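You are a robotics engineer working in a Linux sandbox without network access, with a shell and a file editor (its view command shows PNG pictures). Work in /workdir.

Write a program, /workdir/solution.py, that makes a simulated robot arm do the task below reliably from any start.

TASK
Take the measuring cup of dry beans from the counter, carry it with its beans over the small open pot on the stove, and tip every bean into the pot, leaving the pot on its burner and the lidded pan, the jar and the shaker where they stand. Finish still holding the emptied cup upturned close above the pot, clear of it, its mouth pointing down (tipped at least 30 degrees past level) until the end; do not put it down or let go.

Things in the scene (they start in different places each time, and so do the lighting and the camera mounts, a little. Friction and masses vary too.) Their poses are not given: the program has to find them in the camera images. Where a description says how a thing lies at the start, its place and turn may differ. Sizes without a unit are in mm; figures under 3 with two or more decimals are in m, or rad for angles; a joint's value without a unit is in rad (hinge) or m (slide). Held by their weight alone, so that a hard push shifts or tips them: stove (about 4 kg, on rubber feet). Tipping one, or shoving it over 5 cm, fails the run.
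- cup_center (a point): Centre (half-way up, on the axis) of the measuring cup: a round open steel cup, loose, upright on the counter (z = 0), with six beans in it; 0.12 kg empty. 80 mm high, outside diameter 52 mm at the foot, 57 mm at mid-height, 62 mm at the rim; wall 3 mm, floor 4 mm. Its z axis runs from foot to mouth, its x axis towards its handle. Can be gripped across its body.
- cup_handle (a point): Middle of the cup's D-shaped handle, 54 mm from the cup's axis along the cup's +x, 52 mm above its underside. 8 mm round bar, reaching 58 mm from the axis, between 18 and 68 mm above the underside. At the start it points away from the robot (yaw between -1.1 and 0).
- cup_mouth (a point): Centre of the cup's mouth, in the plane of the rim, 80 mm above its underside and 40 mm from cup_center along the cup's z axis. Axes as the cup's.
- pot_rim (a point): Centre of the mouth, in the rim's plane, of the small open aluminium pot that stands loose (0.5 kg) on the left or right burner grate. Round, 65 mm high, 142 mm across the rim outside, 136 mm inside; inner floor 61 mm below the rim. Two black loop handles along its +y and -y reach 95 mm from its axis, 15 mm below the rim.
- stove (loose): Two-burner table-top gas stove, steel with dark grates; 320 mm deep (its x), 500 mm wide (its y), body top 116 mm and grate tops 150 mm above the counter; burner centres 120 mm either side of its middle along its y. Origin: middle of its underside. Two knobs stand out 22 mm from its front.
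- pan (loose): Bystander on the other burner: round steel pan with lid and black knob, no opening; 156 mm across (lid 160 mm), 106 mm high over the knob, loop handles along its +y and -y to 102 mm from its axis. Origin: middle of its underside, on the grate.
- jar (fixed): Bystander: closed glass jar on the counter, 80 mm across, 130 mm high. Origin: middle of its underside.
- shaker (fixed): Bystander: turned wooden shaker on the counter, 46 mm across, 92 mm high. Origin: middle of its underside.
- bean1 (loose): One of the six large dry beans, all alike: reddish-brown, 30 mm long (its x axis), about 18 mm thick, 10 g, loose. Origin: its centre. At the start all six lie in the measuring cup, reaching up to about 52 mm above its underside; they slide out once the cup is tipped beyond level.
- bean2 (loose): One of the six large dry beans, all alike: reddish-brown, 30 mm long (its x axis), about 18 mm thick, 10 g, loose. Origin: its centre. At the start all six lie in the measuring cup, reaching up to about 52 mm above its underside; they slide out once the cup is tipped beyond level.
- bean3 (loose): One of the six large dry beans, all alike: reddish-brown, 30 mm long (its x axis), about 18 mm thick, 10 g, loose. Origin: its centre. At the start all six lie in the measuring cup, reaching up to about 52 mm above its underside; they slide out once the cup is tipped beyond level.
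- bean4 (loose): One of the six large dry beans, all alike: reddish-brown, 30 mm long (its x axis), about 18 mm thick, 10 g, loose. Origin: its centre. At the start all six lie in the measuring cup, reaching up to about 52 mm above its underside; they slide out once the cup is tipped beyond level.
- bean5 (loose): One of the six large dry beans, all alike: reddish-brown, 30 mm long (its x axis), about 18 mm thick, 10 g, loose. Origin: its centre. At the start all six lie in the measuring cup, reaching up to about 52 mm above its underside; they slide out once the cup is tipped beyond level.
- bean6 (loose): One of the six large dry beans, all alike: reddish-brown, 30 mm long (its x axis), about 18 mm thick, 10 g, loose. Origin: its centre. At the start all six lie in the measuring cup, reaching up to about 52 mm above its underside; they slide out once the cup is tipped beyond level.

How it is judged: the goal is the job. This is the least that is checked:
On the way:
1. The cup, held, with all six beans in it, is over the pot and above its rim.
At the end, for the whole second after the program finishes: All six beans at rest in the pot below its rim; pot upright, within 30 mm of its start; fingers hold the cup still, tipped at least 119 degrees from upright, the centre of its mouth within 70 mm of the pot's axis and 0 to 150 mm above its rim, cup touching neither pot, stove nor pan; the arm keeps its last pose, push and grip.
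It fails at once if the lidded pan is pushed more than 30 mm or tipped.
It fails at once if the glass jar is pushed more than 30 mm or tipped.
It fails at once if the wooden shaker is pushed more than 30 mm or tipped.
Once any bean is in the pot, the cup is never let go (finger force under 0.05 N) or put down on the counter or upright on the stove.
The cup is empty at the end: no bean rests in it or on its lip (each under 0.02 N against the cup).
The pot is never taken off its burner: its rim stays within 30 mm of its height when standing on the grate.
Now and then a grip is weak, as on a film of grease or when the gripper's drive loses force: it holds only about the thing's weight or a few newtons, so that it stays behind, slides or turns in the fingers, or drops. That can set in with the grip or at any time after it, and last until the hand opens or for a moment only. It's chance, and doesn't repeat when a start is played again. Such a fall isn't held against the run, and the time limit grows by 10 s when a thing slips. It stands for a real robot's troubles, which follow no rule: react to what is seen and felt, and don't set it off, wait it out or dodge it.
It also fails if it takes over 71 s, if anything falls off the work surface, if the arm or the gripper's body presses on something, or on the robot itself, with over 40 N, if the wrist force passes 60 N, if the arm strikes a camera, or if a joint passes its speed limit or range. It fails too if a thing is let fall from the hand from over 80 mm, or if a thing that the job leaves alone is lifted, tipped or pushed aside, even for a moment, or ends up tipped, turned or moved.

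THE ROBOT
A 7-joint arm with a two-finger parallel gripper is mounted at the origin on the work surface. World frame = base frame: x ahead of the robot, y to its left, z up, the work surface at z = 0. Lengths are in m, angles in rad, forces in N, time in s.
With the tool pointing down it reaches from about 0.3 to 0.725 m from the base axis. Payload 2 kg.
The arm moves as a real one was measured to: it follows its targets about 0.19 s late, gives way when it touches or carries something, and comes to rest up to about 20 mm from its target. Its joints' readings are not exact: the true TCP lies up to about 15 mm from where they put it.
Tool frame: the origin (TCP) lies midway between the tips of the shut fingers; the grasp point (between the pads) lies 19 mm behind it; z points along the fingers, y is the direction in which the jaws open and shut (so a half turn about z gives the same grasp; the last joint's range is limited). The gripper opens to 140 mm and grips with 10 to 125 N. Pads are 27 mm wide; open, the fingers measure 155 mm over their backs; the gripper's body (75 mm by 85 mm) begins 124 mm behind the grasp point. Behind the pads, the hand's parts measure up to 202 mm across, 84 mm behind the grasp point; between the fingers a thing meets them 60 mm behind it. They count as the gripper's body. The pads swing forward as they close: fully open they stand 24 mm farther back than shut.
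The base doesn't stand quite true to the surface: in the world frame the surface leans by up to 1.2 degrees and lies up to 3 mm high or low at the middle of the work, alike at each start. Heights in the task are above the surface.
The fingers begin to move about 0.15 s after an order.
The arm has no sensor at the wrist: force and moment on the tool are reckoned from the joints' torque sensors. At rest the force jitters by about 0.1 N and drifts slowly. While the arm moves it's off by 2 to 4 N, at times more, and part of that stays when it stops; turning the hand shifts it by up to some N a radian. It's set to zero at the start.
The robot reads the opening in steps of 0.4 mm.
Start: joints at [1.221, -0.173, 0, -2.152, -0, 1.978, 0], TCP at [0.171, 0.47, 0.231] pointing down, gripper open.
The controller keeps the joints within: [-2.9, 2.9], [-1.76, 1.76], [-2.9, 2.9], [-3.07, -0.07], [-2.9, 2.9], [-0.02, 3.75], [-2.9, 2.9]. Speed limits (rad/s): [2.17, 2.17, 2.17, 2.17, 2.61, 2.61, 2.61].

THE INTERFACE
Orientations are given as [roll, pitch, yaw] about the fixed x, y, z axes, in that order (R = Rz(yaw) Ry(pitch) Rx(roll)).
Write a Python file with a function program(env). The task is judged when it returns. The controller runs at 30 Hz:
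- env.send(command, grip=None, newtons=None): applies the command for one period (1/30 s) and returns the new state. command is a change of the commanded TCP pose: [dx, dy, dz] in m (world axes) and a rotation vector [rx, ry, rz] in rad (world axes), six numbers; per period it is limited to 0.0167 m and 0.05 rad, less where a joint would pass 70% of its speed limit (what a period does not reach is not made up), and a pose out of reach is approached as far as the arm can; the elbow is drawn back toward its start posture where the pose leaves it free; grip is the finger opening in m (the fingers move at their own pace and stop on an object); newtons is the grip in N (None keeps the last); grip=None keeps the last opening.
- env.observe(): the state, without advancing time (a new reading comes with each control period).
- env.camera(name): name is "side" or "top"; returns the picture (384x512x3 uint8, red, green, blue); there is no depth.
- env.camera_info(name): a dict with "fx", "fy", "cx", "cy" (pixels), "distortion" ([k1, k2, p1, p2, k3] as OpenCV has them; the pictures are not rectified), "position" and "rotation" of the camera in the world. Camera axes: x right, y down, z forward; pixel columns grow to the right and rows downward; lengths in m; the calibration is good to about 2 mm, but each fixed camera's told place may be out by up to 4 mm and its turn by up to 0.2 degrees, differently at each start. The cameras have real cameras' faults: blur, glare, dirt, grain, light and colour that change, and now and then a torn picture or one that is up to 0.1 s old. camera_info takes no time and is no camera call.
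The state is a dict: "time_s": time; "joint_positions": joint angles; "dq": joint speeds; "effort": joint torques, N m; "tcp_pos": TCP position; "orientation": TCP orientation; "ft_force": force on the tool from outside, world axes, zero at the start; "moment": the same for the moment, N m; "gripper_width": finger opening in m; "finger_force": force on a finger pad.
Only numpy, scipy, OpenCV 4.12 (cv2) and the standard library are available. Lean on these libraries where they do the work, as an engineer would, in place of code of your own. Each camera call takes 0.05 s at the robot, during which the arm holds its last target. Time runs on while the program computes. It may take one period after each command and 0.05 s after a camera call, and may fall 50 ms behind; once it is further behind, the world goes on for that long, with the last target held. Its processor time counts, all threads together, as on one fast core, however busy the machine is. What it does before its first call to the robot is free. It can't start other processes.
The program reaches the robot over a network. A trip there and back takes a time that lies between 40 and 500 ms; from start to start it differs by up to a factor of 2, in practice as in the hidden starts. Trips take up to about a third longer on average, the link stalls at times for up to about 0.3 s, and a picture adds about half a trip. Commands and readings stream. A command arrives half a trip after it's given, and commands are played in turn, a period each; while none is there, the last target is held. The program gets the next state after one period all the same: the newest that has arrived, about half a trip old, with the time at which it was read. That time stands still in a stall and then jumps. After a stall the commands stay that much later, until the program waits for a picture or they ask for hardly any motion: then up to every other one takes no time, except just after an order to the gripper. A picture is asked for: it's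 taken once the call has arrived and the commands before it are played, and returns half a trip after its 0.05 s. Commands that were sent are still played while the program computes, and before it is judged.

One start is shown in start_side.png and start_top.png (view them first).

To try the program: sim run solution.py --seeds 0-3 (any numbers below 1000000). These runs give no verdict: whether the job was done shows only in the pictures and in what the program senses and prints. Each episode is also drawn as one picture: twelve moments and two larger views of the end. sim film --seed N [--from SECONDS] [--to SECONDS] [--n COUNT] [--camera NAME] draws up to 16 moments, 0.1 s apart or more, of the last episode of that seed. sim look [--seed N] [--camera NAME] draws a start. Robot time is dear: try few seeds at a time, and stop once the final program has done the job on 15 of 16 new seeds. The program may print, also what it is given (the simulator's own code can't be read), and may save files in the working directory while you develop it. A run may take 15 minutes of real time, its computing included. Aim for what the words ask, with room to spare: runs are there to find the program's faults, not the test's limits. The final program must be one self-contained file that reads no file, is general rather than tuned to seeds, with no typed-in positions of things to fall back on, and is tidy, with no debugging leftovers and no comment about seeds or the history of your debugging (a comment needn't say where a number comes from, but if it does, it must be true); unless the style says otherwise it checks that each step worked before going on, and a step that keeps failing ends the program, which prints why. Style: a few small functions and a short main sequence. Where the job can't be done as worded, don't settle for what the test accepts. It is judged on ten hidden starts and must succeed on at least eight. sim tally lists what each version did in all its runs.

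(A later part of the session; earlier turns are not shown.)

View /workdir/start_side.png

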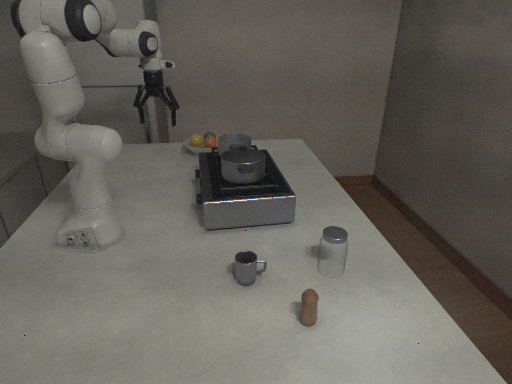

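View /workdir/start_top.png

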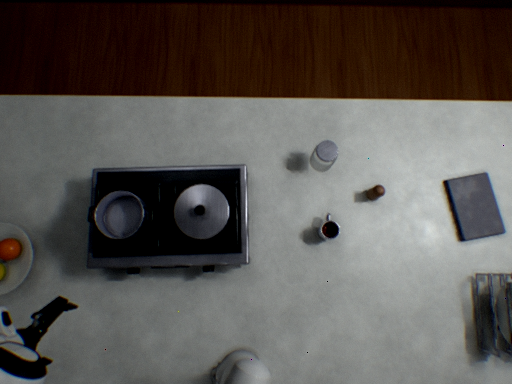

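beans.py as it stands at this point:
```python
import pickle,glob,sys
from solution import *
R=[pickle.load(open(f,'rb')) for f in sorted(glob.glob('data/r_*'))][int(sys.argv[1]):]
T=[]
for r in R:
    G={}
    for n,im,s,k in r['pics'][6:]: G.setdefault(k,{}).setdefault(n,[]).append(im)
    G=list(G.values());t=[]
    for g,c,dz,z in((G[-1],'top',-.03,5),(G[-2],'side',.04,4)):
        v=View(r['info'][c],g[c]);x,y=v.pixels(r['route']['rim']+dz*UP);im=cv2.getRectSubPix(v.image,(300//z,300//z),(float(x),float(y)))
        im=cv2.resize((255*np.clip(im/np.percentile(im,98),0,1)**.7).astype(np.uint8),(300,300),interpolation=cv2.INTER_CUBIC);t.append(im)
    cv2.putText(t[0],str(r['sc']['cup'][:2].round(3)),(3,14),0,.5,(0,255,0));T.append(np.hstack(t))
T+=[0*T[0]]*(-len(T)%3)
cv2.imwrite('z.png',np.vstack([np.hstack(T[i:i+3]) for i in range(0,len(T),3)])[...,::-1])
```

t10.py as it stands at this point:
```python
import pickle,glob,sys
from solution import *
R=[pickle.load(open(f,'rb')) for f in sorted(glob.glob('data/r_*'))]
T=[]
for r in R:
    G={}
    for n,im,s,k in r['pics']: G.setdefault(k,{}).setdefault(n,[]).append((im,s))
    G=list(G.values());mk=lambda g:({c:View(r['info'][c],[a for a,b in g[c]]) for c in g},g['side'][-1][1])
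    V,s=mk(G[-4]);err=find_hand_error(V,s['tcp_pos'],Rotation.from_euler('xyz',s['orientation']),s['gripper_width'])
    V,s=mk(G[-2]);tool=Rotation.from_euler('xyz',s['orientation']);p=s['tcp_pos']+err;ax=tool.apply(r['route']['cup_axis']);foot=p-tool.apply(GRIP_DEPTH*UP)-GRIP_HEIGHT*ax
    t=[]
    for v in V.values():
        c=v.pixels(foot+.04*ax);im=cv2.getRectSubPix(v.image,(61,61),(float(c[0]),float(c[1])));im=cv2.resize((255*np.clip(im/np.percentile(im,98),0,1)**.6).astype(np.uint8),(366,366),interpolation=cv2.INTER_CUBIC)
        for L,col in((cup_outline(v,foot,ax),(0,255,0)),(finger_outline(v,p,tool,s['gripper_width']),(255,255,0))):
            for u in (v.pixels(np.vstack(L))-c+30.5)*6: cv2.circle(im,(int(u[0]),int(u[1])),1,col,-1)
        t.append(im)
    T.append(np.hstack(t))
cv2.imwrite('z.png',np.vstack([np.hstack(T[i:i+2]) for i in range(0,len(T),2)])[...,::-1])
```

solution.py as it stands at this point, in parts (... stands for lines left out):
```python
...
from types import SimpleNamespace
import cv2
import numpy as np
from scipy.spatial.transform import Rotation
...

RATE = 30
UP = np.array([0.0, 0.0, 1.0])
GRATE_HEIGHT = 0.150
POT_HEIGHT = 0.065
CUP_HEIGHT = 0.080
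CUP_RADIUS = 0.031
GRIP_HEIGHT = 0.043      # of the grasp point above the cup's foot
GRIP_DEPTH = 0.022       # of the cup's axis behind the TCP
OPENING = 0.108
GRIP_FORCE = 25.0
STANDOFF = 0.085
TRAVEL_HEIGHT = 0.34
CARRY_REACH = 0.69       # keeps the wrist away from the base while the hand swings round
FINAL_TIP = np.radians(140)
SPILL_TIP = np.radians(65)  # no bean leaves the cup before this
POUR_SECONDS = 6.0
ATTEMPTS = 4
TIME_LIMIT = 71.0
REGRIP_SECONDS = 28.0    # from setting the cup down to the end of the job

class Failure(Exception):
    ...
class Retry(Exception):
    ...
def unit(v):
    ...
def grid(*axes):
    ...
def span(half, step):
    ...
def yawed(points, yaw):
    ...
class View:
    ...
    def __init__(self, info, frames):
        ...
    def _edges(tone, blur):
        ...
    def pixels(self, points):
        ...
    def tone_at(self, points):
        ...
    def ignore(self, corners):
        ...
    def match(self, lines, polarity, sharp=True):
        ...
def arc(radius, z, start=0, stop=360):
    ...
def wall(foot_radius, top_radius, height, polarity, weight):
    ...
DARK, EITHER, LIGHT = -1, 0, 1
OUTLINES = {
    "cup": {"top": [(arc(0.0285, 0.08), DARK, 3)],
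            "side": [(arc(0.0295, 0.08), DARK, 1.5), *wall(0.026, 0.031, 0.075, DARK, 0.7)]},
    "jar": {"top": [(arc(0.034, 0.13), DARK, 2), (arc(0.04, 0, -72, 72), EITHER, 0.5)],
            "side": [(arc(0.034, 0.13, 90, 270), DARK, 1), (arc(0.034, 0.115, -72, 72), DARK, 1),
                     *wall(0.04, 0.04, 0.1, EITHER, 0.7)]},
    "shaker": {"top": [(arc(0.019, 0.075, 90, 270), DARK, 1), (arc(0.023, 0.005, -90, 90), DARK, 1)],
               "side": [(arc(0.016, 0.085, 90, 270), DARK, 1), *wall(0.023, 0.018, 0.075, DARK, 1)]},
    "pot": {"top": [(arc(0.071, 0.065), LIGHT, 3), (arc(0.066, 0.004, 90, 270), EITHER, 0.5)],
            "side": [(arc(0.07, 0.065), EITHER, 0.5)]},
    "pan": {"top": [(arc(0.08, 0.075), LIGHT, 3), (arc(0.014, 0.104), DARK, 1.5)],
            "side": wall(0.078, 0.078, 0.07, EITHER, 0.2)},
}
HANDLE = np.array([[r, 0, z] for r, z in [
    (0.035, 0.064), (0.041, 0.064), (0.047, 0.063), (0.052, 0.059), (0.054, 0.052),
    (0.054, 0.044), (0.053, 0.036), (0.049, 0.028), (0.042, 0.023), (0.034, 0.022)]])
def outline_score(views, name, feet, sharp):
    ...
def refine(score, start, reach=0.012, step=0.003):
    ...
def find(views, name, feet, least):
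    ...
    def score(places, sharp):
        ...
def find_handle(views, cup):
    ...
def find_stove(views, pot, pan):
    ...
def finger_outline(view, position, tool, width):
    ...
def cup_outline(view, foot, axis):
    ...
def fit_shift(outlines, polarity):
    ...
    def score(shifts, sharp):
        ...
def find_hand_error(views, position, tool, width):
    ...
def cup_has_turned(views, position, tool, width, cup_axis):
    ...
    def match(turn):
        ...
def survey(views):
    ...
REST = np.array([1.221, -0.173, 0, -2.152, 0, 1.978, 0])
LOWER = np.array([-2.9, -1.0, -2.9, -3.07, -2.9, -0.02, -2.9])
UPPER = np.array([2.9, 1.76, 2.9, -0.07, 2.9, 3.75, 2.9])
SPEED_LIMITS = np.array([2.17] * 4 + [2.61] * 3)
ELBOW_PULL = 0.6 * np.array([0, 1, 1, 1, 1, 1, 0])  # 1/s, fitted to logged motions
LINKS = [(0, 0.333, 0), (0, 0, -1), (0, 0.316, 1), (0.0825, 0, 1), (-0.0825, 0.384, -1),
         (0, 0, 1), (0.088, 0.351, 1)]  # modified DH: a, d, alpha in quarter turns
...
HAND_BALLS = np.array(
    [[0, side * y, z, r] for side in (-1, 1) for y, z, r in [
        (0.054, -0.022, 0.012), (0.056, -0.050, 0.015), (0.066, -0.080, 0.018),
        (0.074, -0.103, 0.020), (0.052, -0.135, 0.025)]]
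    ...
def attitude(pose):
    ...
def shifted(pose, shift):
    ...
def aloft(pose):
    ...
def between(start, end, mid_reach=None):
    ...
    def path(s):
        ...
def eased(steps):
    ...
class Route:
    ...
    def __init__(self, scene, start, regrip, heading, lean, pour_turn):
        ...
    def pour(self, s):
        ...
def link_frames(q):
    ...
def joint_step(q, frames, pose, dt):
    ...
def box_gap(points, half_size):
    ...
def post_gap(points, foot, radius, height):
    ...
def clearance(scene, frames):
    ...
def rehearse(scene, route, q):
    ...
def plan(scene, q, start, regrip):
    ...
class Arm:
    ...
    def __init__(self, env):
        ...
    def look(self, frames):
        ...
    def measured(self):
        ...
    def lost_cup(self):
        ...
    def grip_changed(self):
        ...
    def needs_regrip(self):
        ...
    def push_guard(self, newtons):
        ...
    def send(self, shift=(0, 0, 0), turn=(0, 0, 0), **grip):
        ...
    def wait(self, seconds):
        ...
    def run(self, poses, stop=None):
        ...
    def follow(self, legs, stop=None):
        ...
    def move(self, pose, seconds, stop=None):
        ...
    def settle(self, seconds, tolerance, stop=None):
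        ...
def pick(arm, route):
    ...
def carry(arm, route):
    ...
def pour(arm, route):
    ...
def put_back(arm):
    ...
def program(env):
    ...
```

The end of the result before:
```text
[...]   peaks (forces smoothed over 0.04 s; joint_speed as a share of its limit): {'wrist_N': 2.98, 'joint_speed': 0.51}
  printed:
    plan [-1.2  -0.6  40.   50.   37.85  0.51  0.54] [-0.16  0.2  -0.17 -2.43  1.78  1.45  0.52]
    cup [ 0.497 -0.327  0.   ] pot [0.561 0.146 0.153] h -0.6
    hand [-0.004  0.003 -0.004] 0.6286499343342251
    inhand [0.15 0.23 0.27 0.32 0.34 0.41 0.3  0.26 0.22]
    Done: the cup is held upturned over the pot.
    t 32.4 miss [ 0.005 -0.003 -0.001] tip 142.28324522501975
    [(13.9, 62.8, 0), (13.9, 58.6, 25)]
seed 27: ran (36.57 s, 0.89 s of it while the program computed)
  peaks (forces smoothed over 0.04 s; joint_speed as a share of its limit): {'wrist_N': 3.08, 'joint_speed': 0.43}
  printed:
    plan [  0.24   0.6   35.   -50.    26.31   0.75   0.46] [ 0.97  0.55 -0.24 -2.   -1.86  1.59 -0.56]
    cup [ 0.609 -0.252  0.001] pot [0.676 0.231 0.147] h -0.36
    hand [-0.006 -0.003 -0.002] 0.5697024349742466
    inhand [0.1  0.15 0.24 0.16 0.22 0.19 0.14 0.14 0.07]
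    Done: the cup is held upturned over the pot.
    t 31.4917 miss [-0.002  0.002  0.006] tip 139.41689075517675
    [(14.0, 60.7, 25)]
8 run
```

```bash
cd /workdir; python3 beans.py 0
```

View /workdir/z.png

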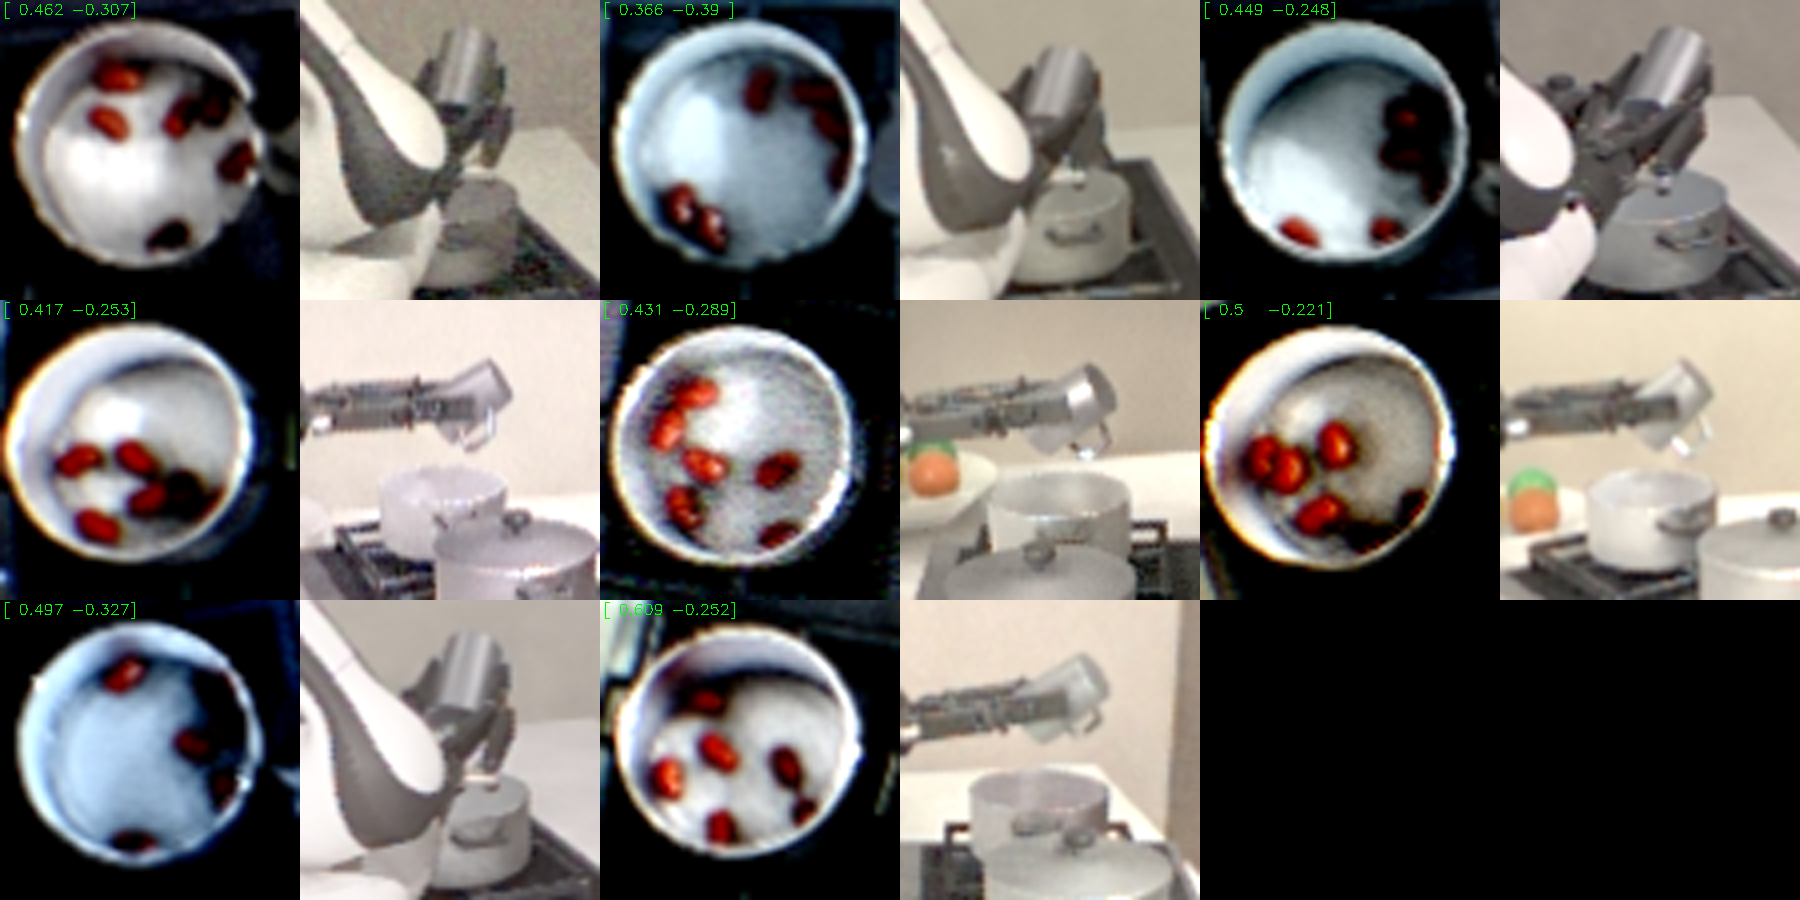

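```bash
cd /workdir; python3 t10.py >/dev/null
```

View /workdir/z.png

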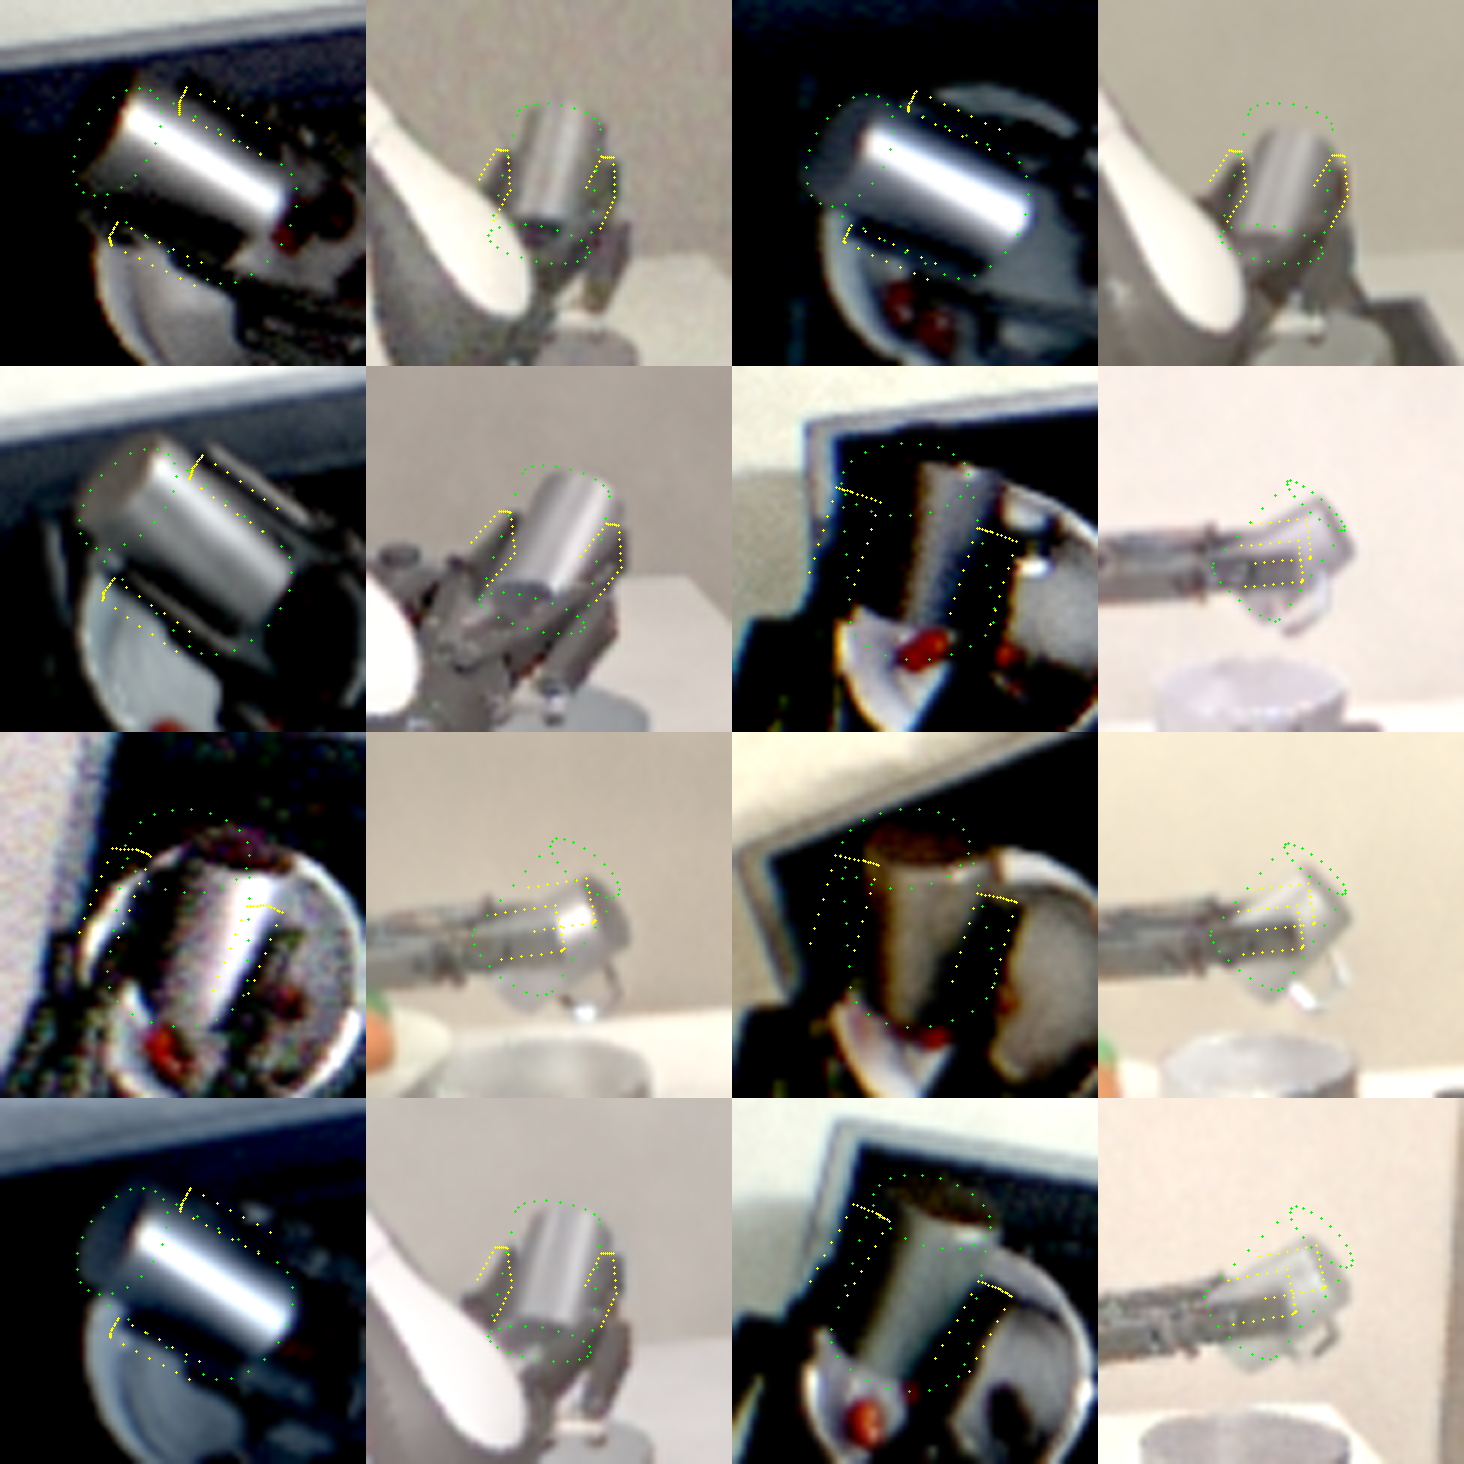

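```bash
cd /workdir; sed -i 's/GRIP_FORCE = 25.0/GRIP_FORCE = 60.0/; s/GRIP_HEIGHT = 0.043/GRIP_HEIGHT = 0.040/; s/np.radians(140)/np.radians(142)/' solution.py
cat > inj_a.py <<'E'

_send=Log.send;ST={'n':0}
def send(s,c,**k):
    arm=G.get('arm')
    if arm and arm.grip_width and ST['n']==0 and len(arm.trail)==14: ST['n']=1;k['grip']=.068
    elif 0<ST['n']<100:
        ST['n']+=1
        if ST['n']==4 and 'grip' not in k: pass
    return _send(s,c,**k)
Log.send=send
E
cat > inj_b.py <<'E'

_send=Log.send;ST={'n':0}
def send(s,c,**k):
    arm=G.get('arm')
    if arm and arm.grip_width and ST['n']==0 and len(arm.trail)==270: ST['n']=1;k['newtons']=10
    return _send(s,c,**k)
Log.send=send
E
mv data/r_* old; cat solution.py exp_tail.py > exp.py; cat exp.py inj_a.py > expa.py; cat exp.py inj_b.py > expb.py; (sim run expa.py --seeds 30; sim run expb.py --seeds 31; sim run exp.py --seeds 32-37) | grep -v drawn; python3 t10.py >/dev/null; cp z.png z2.png; python3 beans.py 0
```

View /workdir/z2.png

View /workdir/z.png

```text
seed 30: ran (49.02 s, 1.14 s of it while the program computed)
  peaks (forces smoothed over 0.04 s; joint_speed as a share of its limit): {'wrist_N': 4.36, 'joint_speed': 0.56}
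  printed:
    plan [ 0.04  0.6  40.   65.   34.15  0.34  0.51] [-0.46  0.27 -0.09 -2.36  1.45  1.24  0.51]
    cup [ 0.444 -0.377  0.001] pot [0.49  0.081 0.15 ] h -0.56
    hand [-0.001  0.003 -0.003] 0.8472895200623406
    Gripping afresh: the grip gave way as the cup was lifted.
    plan [-0.26  0.38 40.   65.   34.14  0.44  0.44] [-0.5   0.27 -0.05 -2.36  1.44  1.24  0.51]
    cup [ 0.436 -0.392  0.002] pot [0.49  0.081 0.15 ] h -0.64
    hand [-0.001  0.    -0.001] 0.8232334117677477
    inhand [0.1  0.13 0.15 0.21 0.29 0.25 0.2  0.15 0.13]
    Done: the cup is held upturned over the pot.
    t 43.675 miss [ 0.007 -0.003  0.001] tip 143.63821007548609
    [(13.6, 62.8, 0), (13.7, 57.5, 60), (15.2, 63.5, 0), (25.4, 60.7, 0), (25.4, 56.5, 60)]
1 run
seed 31: ran (36.37 s, 1.48 s of it while the program computed)
  peaks (forces smoothed over 0.04 s; joint_speed as a share of its limit): {'wrist_N': 3.77, 'joint_speed': 0.47}
  printed:
    plan [ -1.3   -0.7   50.   -50.    33.83   0.38   0.5 ] [ 0.9   0.21  0.05 -2.26 -1.77  1.67 -0.66]
    cup [ 0.499 -0.319  0.002] pot [0.576 0.289 0.155] h -0.6
    hand [-0.004  0.013 -0.015] 0.3315800349182553
    inhand [0.16 0.13 0.2  0.24 0.25 0.26 0.22 0.25 0.26]
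    Done: the cup is held upturned over the pot.
    t 31.7333 miss [0.002 0.002 0.001] tip 142.90287967916225
    [(13.6, 62.8, 0), (13.7, 55.4, 50), (13.7, 55.1, 60)]
1 run
seed 32: ran (37.58 s, 1.61 s of it while the program computed)
  peaks (forces smoothed over 0.04 s; joint_speed as a share of its limit): {'wrist_N': 5.27, 'joint_speed': 0.52}
  printed:
    plan [ 0.16  0.6  40.   65.   34.17  0.35  0.47] [-0.44  0.36  0.04 -2.22  1.51  1.3   0.57]
    cup [ 0.459 -0.336  0.   ] pot [0.539 0.125 0.15 ] h -0.44
    hand [ 0.     0.008 -0.004] 0.7828956667052375
    inhand [0.07 0.12 0.15 0.26 0.33 0.28 0.2  0.11 0.07]
    Done: the cup is held upturned over the pot.
    t 32.7083 miss [ 0.011 -0.007  0.001] tip 145.02039695499653
    [(14.4, 59.0, 20), (14.4, 57.5, 60), (29.4, 57.2, 60)]
seed 33: ran (37.23 s, 1.54 s of it while the program computed)
  peaks (forces smoothed over 0.04 s; joint_speed as a share of its limit): {'wrist_N': 4.2, 'joint_speed': 0.56}
  printed:
    plan [  0.08   0.4   40.   -50.    34.27   0.56   0.56] [ 0.94  0.36  0.18 -2.27 -1.87  1.43 -0.53]
    cup [ 0.446 -0.424 -0.002] pot [0.522 0.359 0.14 ] h -0.32
    hand [-0.002  0.001 -0.005] 0.7912494846979777
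    inhand [0.07 0.12 0.16 0.24 0.32 0.25 0.18 0.1  0.07]
    Done: the cup is held upturned over the pot.
    t 32.4 miss [ 0.001 -0.001  0.005] tip 141.12246130975305
    [(15.2, 62.8, 0), (15.2, 56.8, 60), (29.8, 56.5, 60)]
seed 34: ran (36.84 s, 1.72 s of it while the program computed)
  peaks (forces smoothed over 0.04 s; joint_speed as a share of its limit): {'wrist_N': 3.71, 'joint_speed': 0.35}
  printed:
    plan [ 0.54  0.9  45.   50.   35.65  0.19  0.38] [-0.31  0.05 -0.27 -2.59  1.67  1.47  0.51]
    cup [ 0.36  -0.249  0.003] pot [0.518 0.042 0.15 ] h -0.36
    hand [0.002 0.    0.002] 0.6501070303069221
    inhand [0.17 0.22 0.23 0.35 0.32 0.21 0.15 0.17 0.17]
    Done: the cup is held upturned over the pot.
    t 32.2417 miss [ 0.001  0.    -0.001] tip 141.35614177140704
    [(14.6, 58.6, 0), (14.6, 56.1, 60), (14.9, 55.1, 45), (14.9, 54.4, 60)]
seed 35: ran (38.23 s, 1.48 s of it while the program computed)
  peaks (forces smoothed over 0.04 s; joint_speed as a share of its limit): {'wrist_N': 4.63, 'joint_speed': 0.63}
  printed:
    plan [-1.62 -0.5  40.   50.   34.13  0.36  0.7 ] [-0.06  0.15 -0.31 -2.57  1.71  1.35  0.44]
    cup [ 0.371 -0.276 -0.003] pot [0.498 0.152 0.145] h -1.12
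    hand [-0.003  0.004 -0.009] 0.6401459983083937
    inhand [0.19 0.25 0.33 0.38 0.45 0.44 0.35 0.32 0.26]
    Done: the cup is held upturned over the pot.
    t 33.3667 miss [ 0.003 -0.001 -0.001] tip 142.70063789340577
    [(15.4, 60.7, 0), (15.4, 57.2, 60)]
seed 36: stopped at 1.22 s: the program stopped with an error, or used up its computing time (1.22 s, 0.06 s of it while the program computed)
  peaks (forces smoothed over 0.04 s; joint_speed as a share of its limit): {'wrist_N': 0.05, 'joint_speed': 0.0}
  printed:
    Traceback (most recent call last):
      File "/workdir/exp.py", line 604, in program
        print('t',arm.state['time_s'],'miss',p-arm.pose[:3],'tip',np.degrees(np.arccos(r.apply(env.route['cup_axis'])[2])))
                                                                                               ^^^^^^^^^
    AttributeError: 'Log' object has no attribute 'route'
    plan [ -1.5   -0.7   35.   -50.   -20.     0.63   0.29] [ 0.81  0.3   0.08 -2.41 -1.82  1.33 -0.45]
    Stopped: no way to grip the cup and pour that stays clear of everything.
seed 37: ran (35.39 s, 0.71 s of it while the program computed)
  peaks (forces smoothed over 0.04 s; joint_speed as a share of its limit): {'wrist_N': 4.21, 'joint_speed': 0.48}
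  printed:
    plan [ -1.4   -0.8   45.   -50.    36.     0.33   0.51] [ 1.    0.4  -0.14 -2.08 -1.82  1.67 -0.63]
    cup [ 0.4   -0.35   0.002] pot [0.633 0.296 0.146] h -0.6
    hand [-0.003  0.004 -0.005] 0.5998373741573758
    inhand [0.16 0.2  0.27 0.3  0.41 0.35 0.29 0.31 0.25]
    Done: the cup is held upturned over the pot.
    t 30.8083 miss [-0.002 -0.002  0.   ] tip 142.2586517314618
    [(12.9, 58.6, 5), (13.0, 56.5, 60)]
6 run
Traceback (most recent call last):
  File "/workdir/t10.py", line 9, in <module>
    V,s=mk(G[-4]);err=find_hand_error(V,s['tcp_pos'],Rotation.from_euler('xyz',s['orientation']),s['gripper_width'])
           ~^^^^
IndexError: list index out of range
Traceback (most recent call last):
  File "/workdir/beans.py", line 9, in <module>
    for g,c,dz,z in((G[-1],'top',-.03,5),(G[-2],'side',.04,4)):
                     ~^^^^
IndexError: list index out of range
```

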